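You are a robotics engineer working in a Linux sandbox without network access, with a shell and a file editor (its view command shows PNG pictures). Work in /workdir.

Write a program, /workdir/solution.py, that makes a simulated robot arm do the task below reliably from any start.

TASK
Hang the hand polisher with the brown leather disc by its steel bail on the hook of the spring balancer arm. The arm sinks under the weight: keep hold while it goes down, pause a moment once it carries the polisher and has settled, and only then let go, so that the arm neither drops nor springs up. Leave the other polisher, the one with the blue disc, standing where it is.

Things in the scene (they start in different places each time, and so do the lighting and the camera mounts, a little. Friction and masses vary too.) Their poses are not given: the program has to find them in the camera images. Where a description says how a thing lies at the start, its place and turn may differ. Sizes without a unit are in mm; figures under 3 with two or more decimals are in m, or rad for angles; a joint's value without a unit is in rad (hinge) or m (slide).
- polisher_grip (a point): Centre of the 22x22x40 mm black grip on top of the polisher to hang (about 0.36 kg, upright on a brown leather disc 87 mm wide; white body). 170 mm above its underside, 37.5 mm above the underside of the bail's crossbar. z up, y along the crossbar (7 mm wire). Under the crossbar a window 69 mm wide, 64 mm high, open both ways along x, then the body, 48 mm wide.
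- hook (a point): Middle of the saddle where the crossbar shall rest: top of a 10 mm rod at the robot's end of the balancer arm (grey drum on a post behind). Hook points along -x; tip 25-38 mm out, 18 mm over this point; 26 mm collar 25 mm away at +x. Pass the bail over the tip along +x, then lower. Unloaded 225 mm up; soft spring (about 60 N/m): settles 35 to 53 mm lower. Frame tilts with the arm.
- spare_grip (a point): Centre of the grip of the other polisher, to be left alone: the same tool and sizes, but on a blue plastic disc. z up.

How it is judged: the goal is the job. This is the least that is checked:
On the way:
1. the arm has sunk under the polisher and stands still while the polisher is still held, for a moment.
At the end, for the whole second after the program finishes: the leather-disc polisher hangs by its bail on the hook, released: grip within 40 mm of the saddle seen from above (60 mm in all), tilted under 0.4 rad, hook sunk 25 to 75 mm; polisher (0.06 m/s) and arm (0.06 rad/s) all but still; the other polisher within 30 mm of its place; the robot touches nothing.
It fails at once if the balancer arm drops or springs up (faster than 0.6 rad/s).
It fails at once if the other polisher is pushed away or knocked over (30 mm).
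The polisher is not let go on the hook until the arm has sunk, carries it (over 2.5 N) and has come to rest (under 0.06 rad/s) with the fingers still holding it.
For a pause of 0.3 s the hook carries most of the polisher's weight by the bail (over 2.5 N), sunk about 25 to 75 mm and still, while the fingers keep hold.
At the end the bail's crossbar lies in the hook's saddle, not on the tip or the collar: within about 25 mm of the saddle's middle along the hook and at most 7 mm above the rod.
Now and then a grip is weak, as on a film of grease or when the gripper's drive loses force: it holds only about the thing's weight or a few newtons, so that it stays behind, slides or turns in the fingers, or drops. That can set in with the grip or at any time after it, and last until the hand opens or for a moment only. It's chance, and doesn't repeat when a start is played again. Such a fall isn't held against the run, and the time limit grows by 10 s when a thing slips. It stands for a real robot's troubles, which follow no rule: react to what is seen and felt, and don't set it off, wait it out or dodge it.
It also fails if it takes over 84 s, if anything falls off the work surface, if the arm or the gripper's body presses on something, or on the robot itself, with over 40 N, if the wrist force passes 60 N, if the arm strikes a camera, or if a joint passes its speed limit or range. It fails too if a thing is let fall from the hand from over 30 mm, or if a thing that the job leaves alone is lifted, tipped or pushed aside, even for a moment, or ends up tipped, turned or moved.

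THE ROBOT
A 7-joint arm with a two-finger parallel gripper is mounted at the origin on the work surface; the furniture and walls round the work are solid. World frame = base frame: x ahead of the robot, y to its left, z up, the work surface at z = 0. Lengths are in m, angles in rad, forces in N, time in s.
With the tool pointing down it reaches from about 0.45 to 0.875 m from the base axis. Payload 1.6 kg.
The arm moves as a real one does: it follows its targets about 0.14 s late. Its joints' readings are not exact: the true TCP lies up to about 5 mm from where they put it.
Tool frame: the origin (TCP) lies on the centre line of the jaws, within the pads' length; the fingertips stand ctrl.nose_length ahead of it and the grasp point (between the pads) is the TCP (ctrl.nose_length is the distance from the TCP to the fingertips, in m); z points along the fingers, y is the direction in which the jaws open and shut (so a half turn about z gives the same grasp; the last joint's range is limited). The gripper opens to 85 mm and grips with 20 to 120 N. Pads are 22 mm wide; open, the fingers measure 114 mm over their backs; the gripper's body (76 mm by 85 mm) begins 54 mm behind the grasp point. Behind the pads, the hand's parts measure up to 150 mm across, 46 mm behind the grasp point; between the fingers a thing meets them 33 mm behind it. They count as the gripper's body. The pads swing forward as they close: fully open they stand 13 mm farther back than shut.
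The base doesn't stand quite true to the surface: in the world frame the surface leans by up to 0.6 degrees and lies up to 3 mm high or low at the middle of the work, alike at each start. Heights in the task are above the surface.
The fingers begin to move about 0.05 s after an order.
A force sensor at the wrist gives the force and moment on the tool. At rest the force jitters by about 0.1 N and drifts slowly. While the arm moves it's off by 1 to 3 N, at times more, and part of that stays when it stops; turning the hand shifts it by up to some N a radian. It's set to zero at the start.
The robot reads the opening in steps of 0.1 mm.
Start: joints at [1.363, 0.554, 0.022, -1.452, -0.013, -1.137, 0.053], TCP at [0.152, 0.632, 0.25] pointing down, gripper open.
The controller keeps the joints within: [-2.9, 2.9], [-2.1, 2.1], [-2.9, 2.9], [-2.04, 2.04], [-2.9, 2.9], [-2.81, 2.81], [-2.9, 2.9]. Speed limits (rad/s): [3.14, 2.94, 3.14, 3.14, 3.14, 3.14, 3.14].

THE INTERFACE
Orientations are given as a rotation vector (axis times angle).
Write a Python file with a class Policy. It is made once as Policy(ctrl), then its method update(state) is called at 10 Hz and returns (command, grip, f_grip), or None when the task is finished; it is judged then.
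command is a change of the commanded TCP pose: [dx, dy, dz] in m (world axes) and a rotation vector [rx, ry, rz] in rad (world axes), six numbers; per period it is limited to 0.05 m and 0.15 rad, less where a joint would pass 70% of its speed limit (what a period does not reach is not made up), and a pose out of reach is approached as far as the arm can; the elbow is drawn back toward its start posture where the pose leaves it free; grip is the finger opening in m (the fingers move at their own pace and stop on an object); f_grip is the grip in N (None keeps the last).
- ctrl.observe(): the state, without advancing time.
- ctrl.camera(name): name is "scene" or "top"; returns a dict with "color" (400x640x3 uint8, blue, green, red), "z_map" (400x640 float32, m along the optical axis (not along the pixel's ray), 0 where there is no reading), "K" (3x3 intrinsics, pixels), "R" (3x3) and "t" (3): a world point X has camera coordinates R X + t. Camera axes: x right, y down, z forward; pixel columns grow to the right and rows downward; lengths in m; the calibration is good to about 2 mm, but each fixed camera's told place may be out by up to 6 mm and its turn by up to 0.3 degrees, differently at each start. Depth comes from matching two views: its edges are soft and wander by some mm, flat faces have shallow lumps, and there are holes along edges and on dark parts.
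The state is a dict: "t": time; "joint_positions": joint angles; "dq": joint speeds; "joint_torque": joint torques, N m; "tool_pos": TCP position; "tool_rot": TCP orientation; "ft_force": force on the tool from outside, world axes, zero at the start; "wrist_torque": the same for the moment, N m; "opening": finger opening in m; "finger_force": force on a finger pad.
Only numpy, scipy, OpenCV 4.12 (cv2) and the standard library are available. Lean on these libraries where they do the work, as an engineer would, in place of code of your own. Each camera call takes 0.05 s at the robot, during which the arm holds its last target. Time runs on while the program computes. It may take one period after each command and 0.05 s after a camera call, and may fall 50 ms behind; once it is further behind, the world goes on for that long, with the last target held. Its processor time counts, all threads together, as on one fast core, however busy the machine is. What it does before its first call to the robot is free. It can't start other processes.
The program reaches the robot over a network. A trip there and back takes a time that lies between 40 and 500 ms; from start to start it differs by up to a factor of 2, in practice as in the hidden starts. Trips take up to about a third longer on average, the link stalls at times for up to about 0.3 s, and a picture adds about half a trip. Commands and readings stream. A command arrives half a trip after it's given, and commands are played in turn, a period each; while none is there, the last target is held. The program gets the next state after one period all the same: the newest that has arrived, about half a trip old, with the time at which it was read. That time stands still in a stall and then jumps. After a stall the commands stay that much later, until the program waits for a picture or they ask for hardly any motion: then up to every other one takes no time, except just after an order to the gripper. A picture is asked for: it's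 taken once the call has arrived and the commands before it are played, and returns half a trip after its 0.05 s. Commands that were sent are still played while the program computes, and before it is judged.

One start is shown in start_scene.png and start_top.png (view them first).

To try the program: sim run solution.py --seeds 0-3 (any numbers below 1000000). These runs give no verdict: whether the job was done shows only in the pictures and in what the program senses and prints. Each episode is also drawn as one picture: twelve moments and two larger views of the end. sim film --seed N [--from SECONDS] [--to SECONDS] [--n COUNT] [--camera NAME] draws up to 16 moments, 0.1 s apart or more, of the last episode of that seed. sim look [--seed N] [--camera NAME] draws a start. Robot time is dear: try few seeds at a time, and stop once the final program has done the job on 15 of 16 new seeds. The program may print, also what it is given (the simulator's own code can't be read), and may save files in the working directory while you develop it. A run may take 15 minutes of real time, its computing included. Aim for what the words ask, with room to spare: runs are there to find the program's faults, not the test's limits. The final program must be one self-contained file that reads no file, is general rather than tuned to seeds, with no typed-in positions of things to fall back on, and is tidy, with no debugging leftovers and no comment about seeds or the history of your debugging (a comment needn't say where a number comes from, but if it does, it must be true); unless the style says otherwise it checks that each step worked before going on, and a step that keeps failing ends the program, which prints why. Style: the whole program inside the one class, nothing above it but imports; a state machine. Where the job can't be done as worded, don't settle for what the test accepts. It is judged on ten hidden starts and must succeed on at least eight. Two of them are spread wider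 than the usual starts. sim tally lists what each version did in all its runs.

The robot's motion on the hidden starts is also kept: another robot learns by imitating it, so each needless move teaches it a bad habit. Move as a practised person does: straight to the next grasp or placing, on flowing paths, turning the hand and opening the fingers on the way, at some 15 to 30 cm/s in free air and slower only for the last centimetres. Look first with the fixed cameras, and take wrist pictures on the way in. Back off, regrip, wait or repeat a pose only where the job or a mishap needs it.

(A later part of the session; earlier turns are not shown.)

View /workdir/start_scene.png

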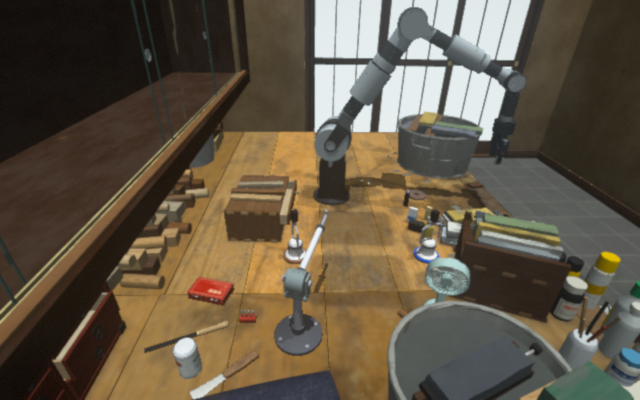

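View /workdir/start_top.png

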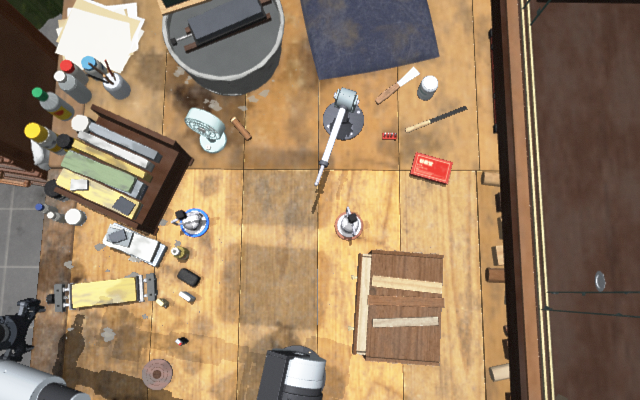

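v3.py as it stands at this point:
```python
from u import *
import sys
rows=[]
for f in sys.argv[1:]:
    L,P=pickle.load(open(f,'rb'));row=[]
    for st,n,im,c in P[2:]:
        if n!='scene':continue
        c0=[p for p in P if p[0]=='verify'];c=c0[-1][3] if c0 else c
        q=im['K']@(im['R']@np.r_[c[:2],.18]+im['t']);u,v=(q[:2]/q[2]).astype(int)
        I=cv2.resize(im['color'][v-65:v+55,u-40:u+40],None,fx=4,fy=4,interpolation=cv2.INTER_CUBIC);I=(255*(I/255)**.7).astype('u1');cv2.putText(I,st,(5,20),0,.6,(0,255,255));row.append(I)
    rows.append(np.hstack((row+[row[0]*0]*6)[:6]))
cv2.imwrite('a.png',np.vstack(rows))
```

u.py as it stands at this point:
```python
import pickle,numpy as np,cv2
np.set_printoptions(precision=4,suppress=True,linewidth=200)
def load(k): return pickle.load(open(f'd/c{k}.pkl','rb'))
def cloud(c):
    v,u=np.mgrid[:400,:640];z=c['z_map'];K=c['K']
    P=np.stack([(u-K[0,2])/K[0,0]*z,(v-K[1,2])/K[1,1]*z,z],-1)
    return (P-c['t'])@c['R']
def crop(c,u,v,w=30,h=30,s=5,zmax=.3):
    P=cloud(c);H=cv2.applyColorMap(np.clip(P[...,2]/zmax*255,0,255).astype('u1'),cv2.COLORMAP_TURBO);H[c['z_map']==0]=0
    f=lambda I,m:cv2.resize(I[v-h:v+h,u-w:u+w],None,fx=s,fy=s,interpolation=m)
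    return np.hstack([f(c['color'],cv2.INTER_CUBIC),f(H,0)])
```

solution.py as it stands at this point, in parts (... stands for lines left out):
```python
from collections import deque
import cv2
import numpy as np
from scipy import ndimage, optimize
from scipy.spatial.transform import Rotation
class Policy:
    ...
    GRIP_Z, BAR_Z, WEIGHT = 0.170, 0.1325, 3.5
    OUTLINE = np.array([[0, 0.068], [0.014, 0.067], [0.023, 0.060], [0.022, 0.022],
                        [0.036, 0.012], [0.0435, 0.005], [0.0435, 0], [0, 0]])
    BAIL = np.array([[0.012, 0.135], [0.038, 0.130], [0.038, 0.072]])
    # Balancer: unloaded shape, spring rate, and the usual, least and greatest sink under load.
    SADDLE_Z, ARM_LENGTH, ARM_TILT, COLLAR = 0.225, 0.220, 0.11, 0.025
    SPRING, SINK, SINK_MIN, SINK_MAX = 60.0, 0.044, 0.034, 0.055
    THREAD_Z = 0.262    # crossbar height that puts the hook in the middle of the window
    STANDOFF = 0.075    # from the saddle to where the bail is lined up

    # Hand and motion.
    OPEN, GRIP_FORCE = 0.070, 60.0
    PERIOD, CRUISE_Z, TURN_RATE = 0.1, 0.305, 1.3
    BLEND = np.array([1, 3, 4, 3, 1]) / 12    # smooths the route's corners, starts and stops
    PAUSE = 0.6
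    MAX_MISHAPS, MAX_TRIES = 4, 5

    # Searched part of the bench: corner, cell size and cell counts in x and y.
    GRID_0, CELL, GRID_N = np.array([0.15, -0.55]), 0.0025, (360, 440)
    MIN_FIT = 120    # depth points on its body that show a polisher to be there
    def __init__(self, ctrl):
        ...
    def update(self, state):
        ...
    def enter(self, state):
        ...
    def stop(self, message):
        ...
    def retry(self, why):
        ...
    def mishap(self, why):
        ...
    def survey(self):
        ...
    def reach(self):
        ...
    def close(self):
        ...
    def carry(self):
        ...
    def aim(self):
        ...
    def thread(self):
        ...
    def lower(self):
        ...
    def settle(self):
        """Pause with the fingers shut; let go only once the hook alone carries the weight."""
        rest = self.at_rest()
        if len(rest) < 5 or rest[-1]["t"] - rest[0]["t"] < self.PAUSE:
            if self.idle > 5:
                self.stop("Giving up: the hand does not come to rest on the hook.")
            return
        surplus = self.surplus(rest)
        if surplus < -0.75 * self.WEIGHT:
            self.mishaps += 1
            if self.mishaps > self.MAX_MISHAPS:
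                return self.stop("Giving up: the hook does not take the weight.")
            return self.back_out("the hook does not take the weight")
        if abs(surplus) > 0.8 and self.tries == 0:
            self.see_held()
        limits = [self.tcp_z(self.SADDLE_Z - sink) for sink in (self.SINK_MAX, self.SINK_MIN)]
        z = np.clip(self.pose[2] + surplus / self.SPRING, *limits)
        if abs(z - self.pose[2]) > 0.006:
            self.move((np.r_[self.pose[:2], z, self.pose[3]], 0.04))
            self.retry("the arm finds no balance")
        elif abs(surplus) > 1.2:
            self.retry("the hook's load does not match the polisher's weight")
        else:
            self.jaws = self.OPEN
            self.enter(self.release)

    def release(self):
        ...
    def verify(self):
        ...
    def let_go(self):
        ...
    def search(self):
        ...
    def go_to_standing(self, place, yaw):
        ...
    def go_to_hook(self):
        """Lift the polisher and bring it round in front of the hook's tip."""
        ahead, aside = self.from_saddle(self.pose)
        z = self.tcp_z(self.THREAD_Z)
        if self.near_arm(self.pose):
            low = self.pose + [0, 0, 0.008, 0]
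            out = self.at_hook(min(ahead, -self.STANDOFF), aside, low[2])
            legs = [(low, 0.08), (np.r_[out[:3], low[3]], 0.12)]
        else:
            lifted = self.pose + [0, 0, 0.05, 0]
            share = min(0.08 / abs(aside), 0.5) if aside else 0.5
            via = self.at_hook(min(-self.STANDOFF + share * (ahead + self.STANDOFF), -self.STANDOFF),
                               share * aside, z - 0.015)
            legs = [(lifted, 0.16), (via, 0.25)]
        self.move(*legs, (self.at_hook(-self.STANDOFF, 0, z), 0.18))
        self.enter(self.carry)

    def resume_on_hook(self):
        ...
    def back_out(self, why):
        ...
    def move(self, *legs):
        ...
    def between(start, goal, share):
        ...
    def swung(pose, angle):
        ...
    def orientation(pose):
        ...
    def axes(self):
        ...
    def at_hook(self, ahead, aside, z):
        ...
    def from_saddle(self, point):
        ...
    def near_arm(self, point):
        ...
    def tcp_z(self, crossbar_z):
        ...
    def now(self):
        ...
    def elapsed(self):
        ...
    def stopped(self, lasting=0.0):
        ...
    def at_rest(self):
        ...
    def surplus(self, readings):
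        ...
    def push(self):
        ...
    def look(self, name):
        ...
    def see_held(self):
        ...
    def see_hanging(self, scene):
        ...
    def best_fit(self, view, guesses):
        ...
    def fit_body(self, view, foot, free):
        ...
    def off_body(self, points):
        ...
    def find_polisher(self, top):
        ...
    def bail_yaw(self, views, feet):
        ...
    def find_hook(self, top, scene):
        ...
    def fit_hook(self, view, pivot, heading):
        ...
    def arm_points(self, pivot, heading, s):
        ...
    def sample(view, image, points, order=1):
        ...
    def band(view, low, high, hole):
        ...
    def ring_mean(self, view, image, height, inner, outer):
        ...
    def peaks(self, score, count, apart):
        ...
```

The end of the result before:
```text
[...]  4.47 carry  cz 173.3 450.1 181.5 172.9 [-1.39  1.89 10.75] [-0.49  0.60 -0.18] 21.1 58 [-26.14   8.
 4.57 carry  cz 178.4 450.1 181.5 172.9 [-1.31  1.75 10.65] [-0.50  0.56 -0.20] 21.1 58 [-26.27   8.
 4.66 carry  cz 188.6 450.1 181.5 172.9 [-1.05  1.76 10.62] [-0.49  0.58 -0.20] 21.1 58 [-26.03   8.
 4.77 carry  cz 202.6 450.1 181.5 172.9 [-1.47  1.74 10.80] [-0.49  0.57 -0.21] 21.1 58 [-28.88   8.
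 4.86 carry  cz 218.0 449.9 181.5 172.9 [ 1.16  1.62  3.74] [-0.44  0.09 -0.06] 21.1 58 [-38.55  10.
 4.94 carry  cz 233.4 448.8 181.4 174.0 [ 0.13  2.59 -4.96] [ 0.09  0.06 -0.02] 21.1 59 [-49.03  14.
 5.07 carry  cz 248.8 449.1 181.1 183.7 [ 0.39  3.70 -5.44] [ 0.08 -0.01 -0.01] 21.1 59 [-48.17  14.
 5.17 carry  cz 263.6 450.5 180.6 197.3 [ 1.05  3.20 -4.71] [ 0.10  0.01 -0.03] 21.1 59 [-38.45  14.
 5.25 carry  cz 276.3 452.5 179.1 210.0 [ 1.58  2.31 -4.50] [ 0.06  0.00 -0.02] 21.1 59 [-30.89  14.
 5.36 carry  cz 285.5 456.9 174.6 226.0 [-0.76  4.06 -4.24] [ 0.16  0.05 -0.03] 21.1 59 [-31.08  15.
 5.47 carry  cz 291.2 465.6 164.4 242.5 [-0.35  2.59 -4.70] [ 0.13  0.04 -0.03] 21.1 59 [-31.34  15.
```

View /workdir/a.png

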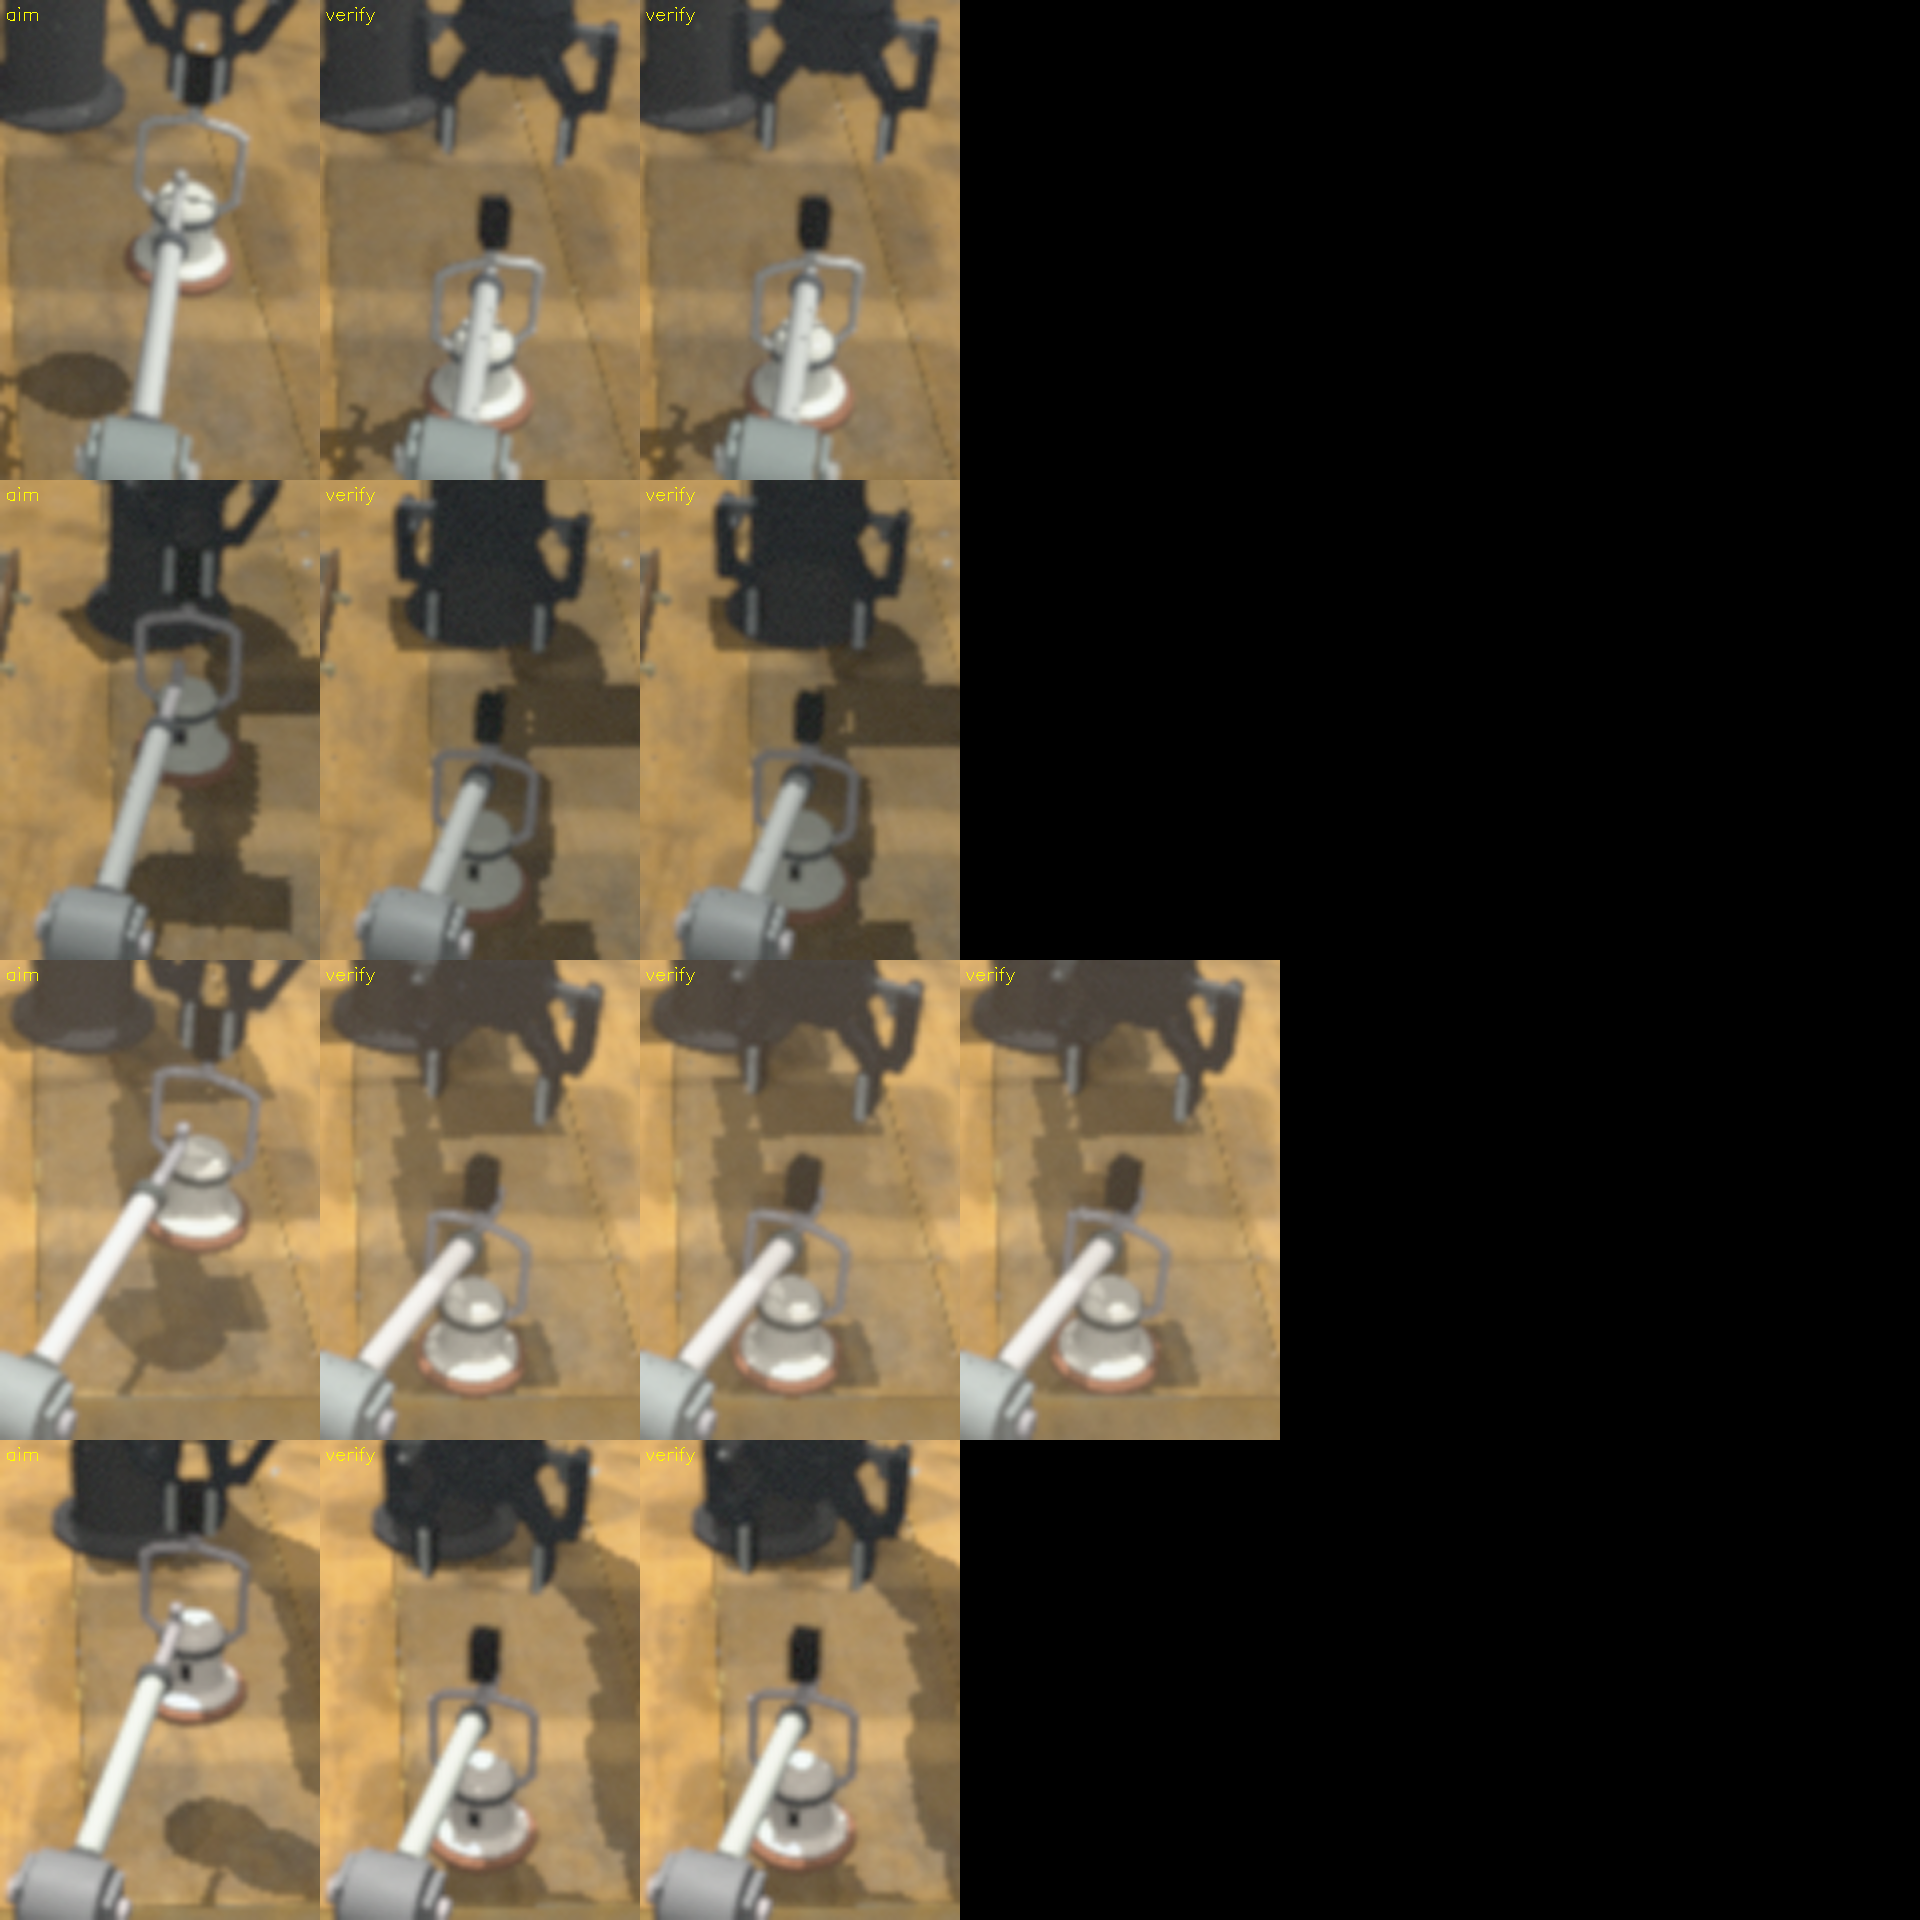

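```bash
cd /workdir; python3 - <<'E'
s=open('solution.py').read()
old=s[s.index("        if abs(surplus) > 0.8 and self.tries == 0:"):s.index("            self.move((np.r_[self.pose[:2], z, self.pose[3]], 0.04))")]
s=s.replace(old,'''        if abs(surplus) > 0.8 and self.tries == 0:
            self.see_held()
        # Friction in the balancer makes the balance a band, and takes up part of any correction.
        step = 0.0 if -0.4 < surplus < 0.7 else 0.75 * surplus / self.SPRING
        limits = [self.tcp_z(self.SADDLE_Z - sink) for sink in (self.SINK_MAX, self.SINK_MIN)]
        z = np.clip(self.pose[2] + step, *limits)
        if abs(z - self.pose[2]) > 0.004:
''')
s=s.replace("0.070, 60.0","0.070, 40.0").replace("self.pose + [0, 0, 0.05, 0]","self.pose + [0, 0, 0.055, 0]")
open('solution.py','w').write(s)
E
inj(){ cat > f.txt <<E
    def fault(self,r):
        if self.state.__name__=='$1' and 'n' not in self.ev: self.ev['n']=-$2
        if 'n' in self.ev:
            self.ev['n']+=1
            if 0<self.ev['n']<=3: return r[0],0.027,r[2]
        return r
E
python3 mk.py f.txt; cp dev.py dev_$3.py; echo "== $1 $2"; sim run dev_$3.py --seeds $3 | cut -c1-420; }
inj carry 0 6; inj carry 11 7; inj aim 0 8; inj lower 0 9
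```

```text
== carry 0
seed 6: ran (16.72 s, 0.08 s of it while the program computed)
  peaks (forces smoothed over 0.04 s; joint_speed as a share of its limit): {'wrist_N': 3.99, 'joint_speed': 0.48}
  printed:
      held [0.5034 0.0484 0.1181] pose [0.4869 0.0472 0.3015 0.0662] shift [-0.003   0.0003] hold 0.1834
      surplus 0.37 zero -0.02 sink 0.0440
      hang t14.5 (array([-0.001 , -0.0002]), 'sink 0.0409')
      hang t15.0 (array([-0.0008, -0.0015]), 'sink 0.0407')
    Done: the polisher hangs on the hook.
       close@5.6 carry@6.4 aim@9.1 thread@9.2 lower@10.6 settle@12.2 release@13.1 verify@13.6 end@15.0
      pick [ 0.4883 -0.2589  0.172   1.885 ] hook [0.5648 0.0518] 0.06619186953712612 l/r2282.pkl
seed 6 drawn, picture: /workdir/pics/film_13_6.png
1 run
== carry 11
seed 7: ran (23.58 s, 0.07 s of it while the program computed)
  peaks (forces smoothed over 0.04 s; joint_speed as a share of its limit): {'wrist_N': 9.33, 'joint_speed': 0.24}
  printed:
      held None pose [ 0.4461  0.1401  0.3215 -0.2502] shift [ 0.0004 -0.0011] hold 0.1920
    Recovering: the polisher slipped out of the fingers.
       fit [0.5184 0.1227 0.0485] (array([0.5184, 0.1227, 0.0485]), 0)
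       fit [0.4942 0.1288 0.0485] (array([0.4942, 0.1288, 0.0485]), 0)
      hang t8.4 None
       fit [0.4843 0.1851 0.    ] (array([0.4817, 0.1727, 0.    ]), 70)
      held [0.442  0.1438 0.1292] pose [ 0.4462  0.1404  0.3215 -0.2502] shift [ 0.0004 -0.0009] hold 0.1920
      surplus 0.53 zero -0.33 sink 0.0440
      hang t21.1 (array([ 0.0041, -0.0005]), 'sink 0.0392')
      hang t21.6 (array([ 0.0047, -0.0001]), 'sink 0.0393')
    Done: the polisher hangs on the hook.
       close@4.0 carry@4.9 aim@6.5 let_go@7.2 search@7.9 survey@8.4 reach@10.4 close@13.3 carry@14.2 aim@15.5 thread@15.6 lower@17.1 settle@18.8 release@19.6 verify@20.1 end@21.6
      pick [ 0.4452  0.1498  0.192  -0.1047] hook [0.5184 0.1227] -0.2501740768303031 l/r3159.pkl
seed 7 drawn, picture: /workdir/pics/film_14_7.png
1 run
== aim 0
seed 8: ran (28.4 s, 0.08 s of it while the program computed)
  peaks (forces smoothed over 0.04 s; joint_speed as a share of its limit): {'wrist_N': 7.54, 'joint_speed': 0.53}
  printed:
      held [0.4267 0.0498 0.1252] pose [ 0.4147  0.0461  0.3015 -0.2667] shift [-0.005   0.0008] hold 0.1720
    Recovering: the polisher slipped out of the fingers.
       fit [0.4921 0.0256 0.0485] (array([0.4921, 0.0256, 0.0485]), 0)
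       fit [0.468  0.0322 0.0485] (array([0.4511, 0.0395, 0.0284]), 65)
      hang t12.0 None
       fit [ 0.4936 -0.2702  0.    ] (array([ 0.4936, -0.2702,  0.    ]), 0)
      held [0.4295 0.0468 0.1303] pose [ 0.4153  0.0446  0.3215 -0.2667] shift [-0.0044 -0.0008] hold 0.1920
      surplus 0.30 zero 0.07 sink 0.0440
      hang t24.6 (array([-0.0007, -0.0014]), 'sink 0.0410')
      hang t25.2 (array([-0.0036, -0.0034]), 'sink 0.0411')
      hang t25.8 (array([-0.0095, -0.0077]), 'sink 0.0419')
      hang t26.5 (array([-0.0093, -0.0063]), 'sink 0.0434')
    Done: the polisher hangs on the hook.
       close@6.0 carry@6.9 aim@9.4 thread@9.4 let_go@10.7 search@11.4 survey@12.0 reach@14.0 close@16.9 carry@17.8 aim@19.1 thread@19.2 lower@20.6 settle@22.2 release@23.2 verify@23.7 end@26.5
      pick [ 0.4118  0.0483  0.192  -0.1745] hook [0.4921 0.0256] -0.2667178277863909 l/r24546.pkl
seed 8 drawn, picture: /workdir/pics/film_15_8.png
1 run
== lower 0
seed 9: ran (19.04 s, 0.08 s of it while the program computed)
  peaks (forces smoothed over 0.04 s; joint_speed as a share of its limit): {'wrist_N': 10.74, 'joint_speed': 0.43}
  printed:
      held [ 0.4921 -0.0463  0.1298] pose [ 0.4962 -0.0545  0.3215  0.1412] shift [0.0038 0.    ] hold 0.1920
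    Recovering: the polisher slipped out of the fingers.
       fit [ 0.5666 -0.0439  0.0485] (array([ 0.5734, -0.0385,  0.0455]), 273)
       fit [ 0.5419 -0.0474  0.0485] (array([ 0.5733, -0.0385,  0.0455]), 268)
      hang t11.6 (array([0.0074, 0.0044]), 'sink 0.0470')
      surplus 0.08 zero -0.28 sink 0.0470
      hang t16.4 (array([ 0.003 , -0.0023]), 'sink 0.0478')
      hang t17.1 (array([ 0.0026, -0.0021]), 'sink 0.0472')
    Done: the polisher hangs on the hook.
       close@5.4 carry@6.2 aim@7.7 thread@7.8 lower@9.2 let_go@10.1 search@10.8 reach@11.6 close@13.5 settle@14.2 release@15.1 verify@15.5 end@17.1
      pick [ 0.5783 -0.0524  0.2175  0.1412] hook [ 0.5666 -0.0439] 0.14122540242073503 l/r36125.pkl
seed 9 drawn, picture: /workdir/pics/film_16_9.png
1 run
```

View /workdir/pics/film_14_7.png

```bash
cd /workdir; python3 v3.py l/r24546.pkl l/r36125.pkl; python3 - <<'E'
from u import *
R=[]
for f in('r2282','r3159','r24546','r36125'):
    L,P=pickle.load(open(f'l/{f}.pkl','rb'));R.append(cv2.resize(P[0][2]['color'][60:340,150:470],None,fx=2.5,fy=2.5));print([c for n,c,s in L if n=='close'][0])
cv2.imwrite('b.png',np.vstack([np.hstack(R[:2]),np.hstack(R[2:])]))
L,P=pickle.load(open(f'l/r24546.pkl','rb'))
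from scipy.spatial.transform import Rotation as Ro
for n,c,s in L[::4]: print(round(s['t'],1),n,c,s['tool_pos'],s['joint_positions'][[3,6]],Ro.from_rotvec(s['tool_rot']).apply([0,0,1]))
E
```

View /workdir/b.png

View /workdir/a.png

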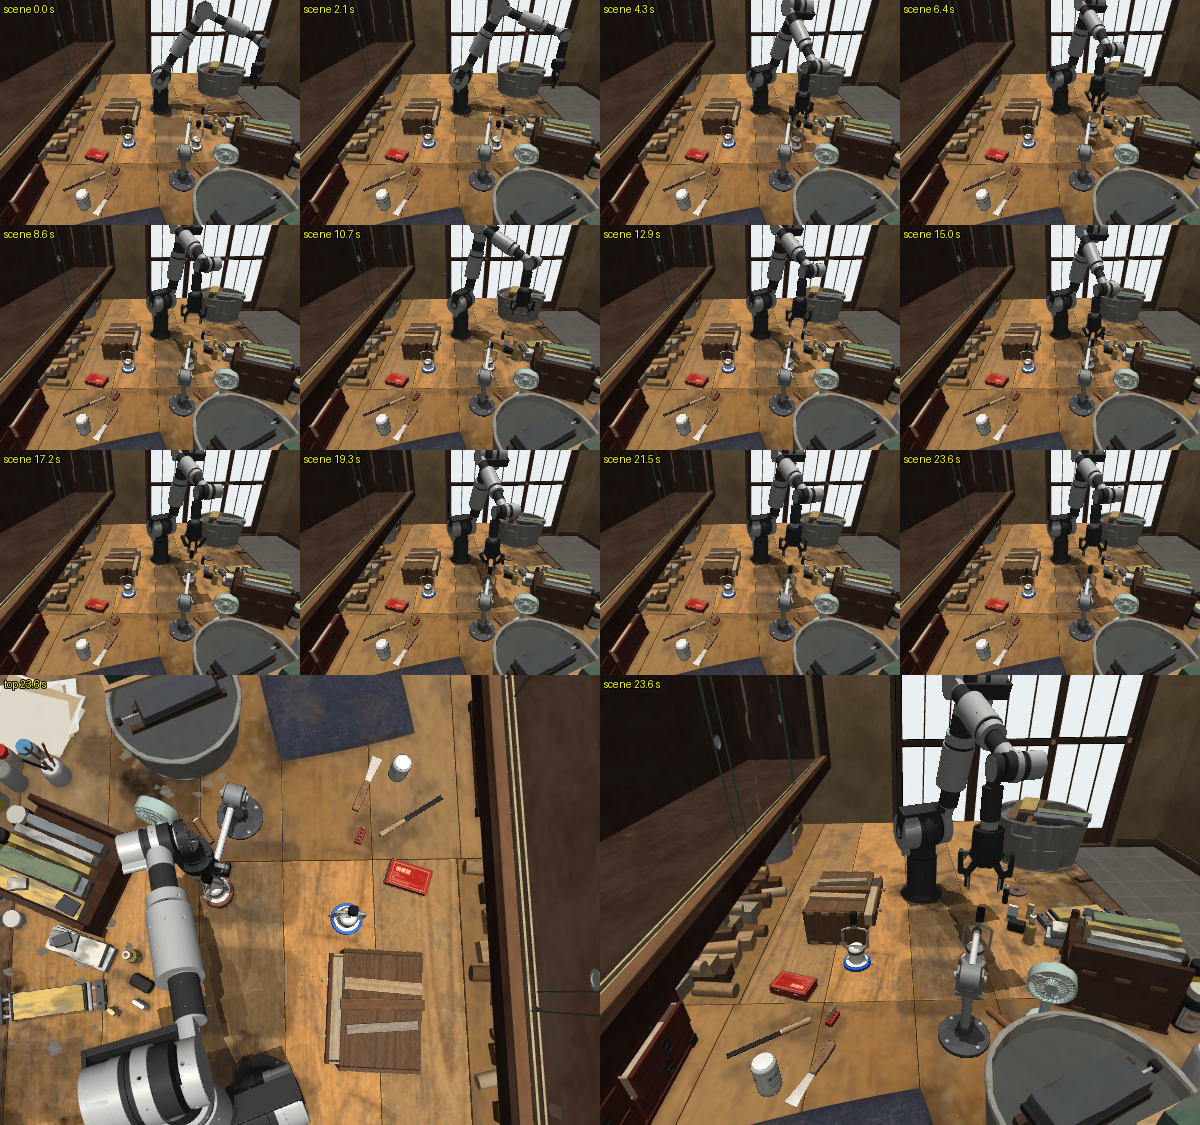

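```text
[ 0.4883 -0.2589  0.172   1.885 ]
[0.4847 0.1841 0.192  0.2967]
[ 0.4816 -0.2739  0.172   1.2566]
[ 0.4933 -0.1516  0.192   1.1868]
0.0 reach [0.1537 0.6309 0.2509 1.335 ] [0.1517 0.6316 0.2499] [-1.4525  0.0528] [-0.0003 -0.001  -1.    ]
1.4 reach [0.2239 0.6024 0.2874 1.33  ] [0.1517 0.6316 0.2499] [-1.4525  0.0528] [-0.0003 -0.001  -1.    ]
1.8 reach [0.3198 0.5461 0.305  1.3226] [0.1884 0.6181 0.2696] [-1.4368 -0.0096] [-0.0001 -0.0008 -1.    ]
2.1 reach [0.4076 0.4716 0.305  1.3149] [0.2818 0.572  0.3046] [-1.4128 -0.169 ] [ 0.0017  0.0022 -1.    ]
2.6 reach [0.4802 0.3821 0.305  1.307 ] [0.3791 0.5001 0.307 ] [-1.4322 -0.3581] [ 0.0018  0.0001 -1.    ]
3.0 reach [0.5348 0.2807 0.305  1.299 ] [0.4353 0.4422 0.306 ] [-1.45  -0.495] [ 0.0002  0.0004 -1.    ]
3.4 reach [0.569  0.1707 0.305  1.2909] [0.5009 0.3501 0.3061] [-1.4725 -0.6779] [ 0.0003  0.0004 -1.    ]
3.8 reach [0.5813 0.0562 0.305  1.2826] [0.5489 0.2453 0.3061] [-1.4959 -0.8672] [ 0.0004  0.0003 -1.    ]
4.2 reach [ 0.5708 -0.0584  0.305   1.2742] [0.5763 0.131  0.3061] [-1.5199 -1.0631] [ 0.0005  0.0003 -1.    ]
4.6 reach [ 0.5382 -0.1677  0.3031  1.2657] [0.5806 0.0158 0.3061] [-1.5437 -1.2577] [ 0.0006  0.0001 -1.    ]
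5.0 reach [ 0.497  -0.2498  0.2651  1.2588] [ 0.5626 -0.0955  0.3061] [-1.567 -1.451] [ 0.0006  0.     -1.    ]
5.3 reach [ 0.4816 -0.2739  0.2039  1.2566] [ 0.5272 -0.1947  0.298 ] [-1.6004 -1.6347] [ 0.0034 -0.0008 -1.    ]
5.8 reach [ 0.4816 -0.2739  0.1727  1.2566] [ 0.4866 -0.2672  0.2457] [-1.6851 -1.7857] [ 0.0033 -0.0023 -1.    ]
6.2 close [ 0.4816 -0.2739  0.172   1.2566] [ 0.4818 -0.2739  0.1892] [-1.7489 -1.8083] [ 0.0011 -0.001  -1.    ]
6.6 close [ 0.4816 -0.2739  0.172   1.2566] [ 0.482  -0.2732  0.1729] [-1.7662 -1.8055] [ 0.001   0.0005 -1.    ]
7.0 carry [ 0.4816 -0.2739  0.1786  1.2566] [ 0.4819 -0.2733  0.1717] [-1.7693 -1.7995] [-0.      0.0001 -1.    ]
7.4 carry [ 0.4797 -0.2559  0.2269  1.1602] [ 0.4818 -0.2734  0.1724] [-1.771  -1.7941] [ 0.0001 -0.0001 -1.    ]
7.8 carry [ 0.463  -0.1704  0.2495  0.6802] [ 0.481  -0.2731  0.196 ] [-1.752  -1.7796] [-0.0012  0.0007 -1.    ]
8.2 carry [ 0.4306 -0.0897  0.2695  0.1683] [ 0.4765 -0.2282  0.2384] [-1.7657 -1.4619] [ 0.0029 -0.0031 -1.    ]
8.6 carry [ 0.4008 -0.0211  0.2881 -0.239 ] [ 0.4541 -0.1404  0.2589] [-1.8528 -0.8257] [ 0.0026 -0.0024 -1.    ]
8.9 carry [ 0.4133  0.039   0.3002 -0.2667] [ 0.4192 -0.0664  0.2779] [-1.9313 -0.1786] [ 0.0034  0.0003 -1.    ]
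9.4 aim [ 0.4147  0.0461  0.3015 -0.2667] [0.4052 0.0036 0.2953] [-1.9481  0.2841] [ 0.0027  0.0016 -1.    ]
10.2 thread [ 0.4348  0.0357  0.3015 -0.2667] [0.415  0.0463 0.3021] [-1.9158  0.3929] [ 0.0004 -0.0001 -1.    ]
10.7 let_go [ 0.4743  0.0236  0.2988 -0.2667] [0.4238 0.0431 0.3021] [-1.8974  0.3715] [ 0.0004 -0.0003 -1.    ]
11.0 let_go [ 0.4801  0.0219  0.2935 -0.2667] [0.4553 0.0286 0.3016] [-1.829   0.3174] [-0.0004 -0.0011 -1.    ]
11.5 search [ 0.4801  0.0219  0.2973 -0.2667] [0.4784 0.0226 0.2962] [-1.7862  0.2881] [-0.0013 -0.0002 -1.    ]
11.9 search [ 0.4801  0.0219  0.305  -0.2667] [0.4806 0.0228 0.2939] [-1.7882  0.2904] [-0.0001  0.0008 -1.    ]
13.0 survey [ 0.4738  0.0749  0.305  -0.2667] [0.4802 0.0223 0.3054] [-1.7778  0.3039] [-0.0001 -0.     -1.    ]
13.4 survey [ 0.4456  0.1774  0.305  -0.2667] [0.4786 0.0427 0.3058] [-1.7818  0.358 ] [ 0.     -0.0003 -1.    ]
13.8 survey [ 0.4119  0.2475  0.305  -0.2667] [0.4589 0.1406 0.3059] [-1.7946  0.5815] [-0.0006  0.0002 -1.    ]
15.2 reach [ 0.4161  0.2198  0.305  -0.2537] [0.4109 0.2498 0.3055] [-1.8073  0.8492] [ 0.0001  0.0001 -1.    ]
15.6 reach [ 0.4214  0.1157  0.3011 -0.2068] [0.4116 0.2445 0.3048] [-1.8122  0.8295] [-0.0006 -0.001  -1.    ]
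16.0 reach [ 0.4121  0.05    0.2695 -0.1754] [0.4222 0.1584 0.3046] [-1.8659  0.6142] [ 0.0006 -0.0017 -1.    ]
16.4 reach [ 0.4118  0.0483  0.2102 -0.1745] [0.4157 0.0672 0.2891] [-1.9438  0.3708] [ 0.002 -0.001 -1.   ]
16.8 reach [ 0.4118  0.0483  0.192  -0.1745] [0.4121 0.0478 0.2332] [-2.0204  0.2733] [-0.0001  0.0007 -1.    ]
17.2 close [ 0.4118  0.0483  0.192  -0.1745] [0.4116 0.0485 0.1956] [-2.0191  0.2352] [-0.065  -0.0085 -0.9978]
17.6 close [ 0.4118  0.0483  0.192  -0.1745] [0.4121 0.0488 0.1929] [-2.017  0.232] [-0.0707 -0.0081 -0.9975]
18.0 carry [ 0.412   0.0481  0.2043 -0.1799] [0.4123 0.0487 0.193 ] [-2.0162  0.232 ] [-0.0712 -0.0082 -0.9974]
18.4 carry [ 0.4138  0.0462  0.2692 -0.227 ] [0.4121 0.049  0.1957] [-2.0169  0.2349] [-0.0653 -0.0071 -0.9978]
18.8 carry [ 0.4153  0.0446  0.32   -0.2656] [0.4126 0.0479 0.2431] [-1.9967  0.2906] [-0.0002  0.0015 -1.    ]
19.2 thread [ 0.4162  0.0442  0.3215 -0.2667] [0.4149 0.0458 0.3073] [-1.9009  0.3692] [ 0.0025  0.0019 -1.    ]
20.1 thread [ 0.4458  0.0325  0.3215 -0.2667] [0.4155 0.045  0.3219] [-1.8755  0.3875] [-0.0002 -0.0001 -1.    ]
20.5 thread [ 0.4768  0.0236  0.3119 -0.2667] [0.4331 0.0373 0.3223] [-1.8388  0.3511] [ 0.0008 -0.0006 -1.    ]
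20.9 lower [ 0.4779  0.0233  0.2855 -0.2667] [0.4712 0.0255 0.318 ] [-1.7627  0.2953] [-0.0018 -0.0007 -1.    ]
21.3 lower [ 0.4779  0.0233  0.2675 -0.2667] [0.4779 0.0239 0.2934] [-1.7891  0.284 ] [-0.0003  0.0001 -1.    ]
21.7 lower [ 0.4779  0.0233  0.2495 -0.2667] [0.4781 0.0237 0.2755] [-1.8169  0.2819] [ 0.0004 -0.     -1.    ]
22.1 lower [ 0.4779  0.0233  0.2405 -0.2667] [0.478  0.0237 0.2565] [-1.8439  0.278 ] [-0.0001 -0.0001 -1.    ]
22.5 settle [ 0.4779  0.0233  0.2405 -0.2667] [0.4782 0.0236 0.242 ] [-1.8629  0.2741] [-0.     -0.0003 -1.    ]
22.9 settle [ 0.4779  0.0233  0.2405 -0.2667] [0.4781 0.024  0.2407] [-1.8651  0.2747] [-0.0002  0.0007 -1.    ]
23.3 release [ 0.4779  0.0233  0.2405 -0.2667] [0.478  0.024  0.2406] [-1.8659  0.2765] [-0.0006  0.0004 -1.    ]
23.7 verify [ 0.4779  0.0233  0.2417 -0.2667] [0.478  0.0239 0.2409] [-1.8666  0.278 ] [-0.0001  0.0002 -1.    ]
24.1 verify [ 0.4779  0.0233  0.2825 -0.2667] [0.4781 0.0238 0.2409] [-1.8672  0.2793] [ 0.0001  0.     -1.    ]
24.5 verify [ 0.4779  0.0233  0.3105 -0.2667] [0.4779 0.0229 0.2633] [-1.8396  0.29  ] [-0.0009 -0.0001 -1.    ]
26.5 end [ 0.4779  0.0233  0.3105 -0.2667] [0.4781 0.0237 0.311 ] [-1.7767  0.3136] [-0.  0. -1.]
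```

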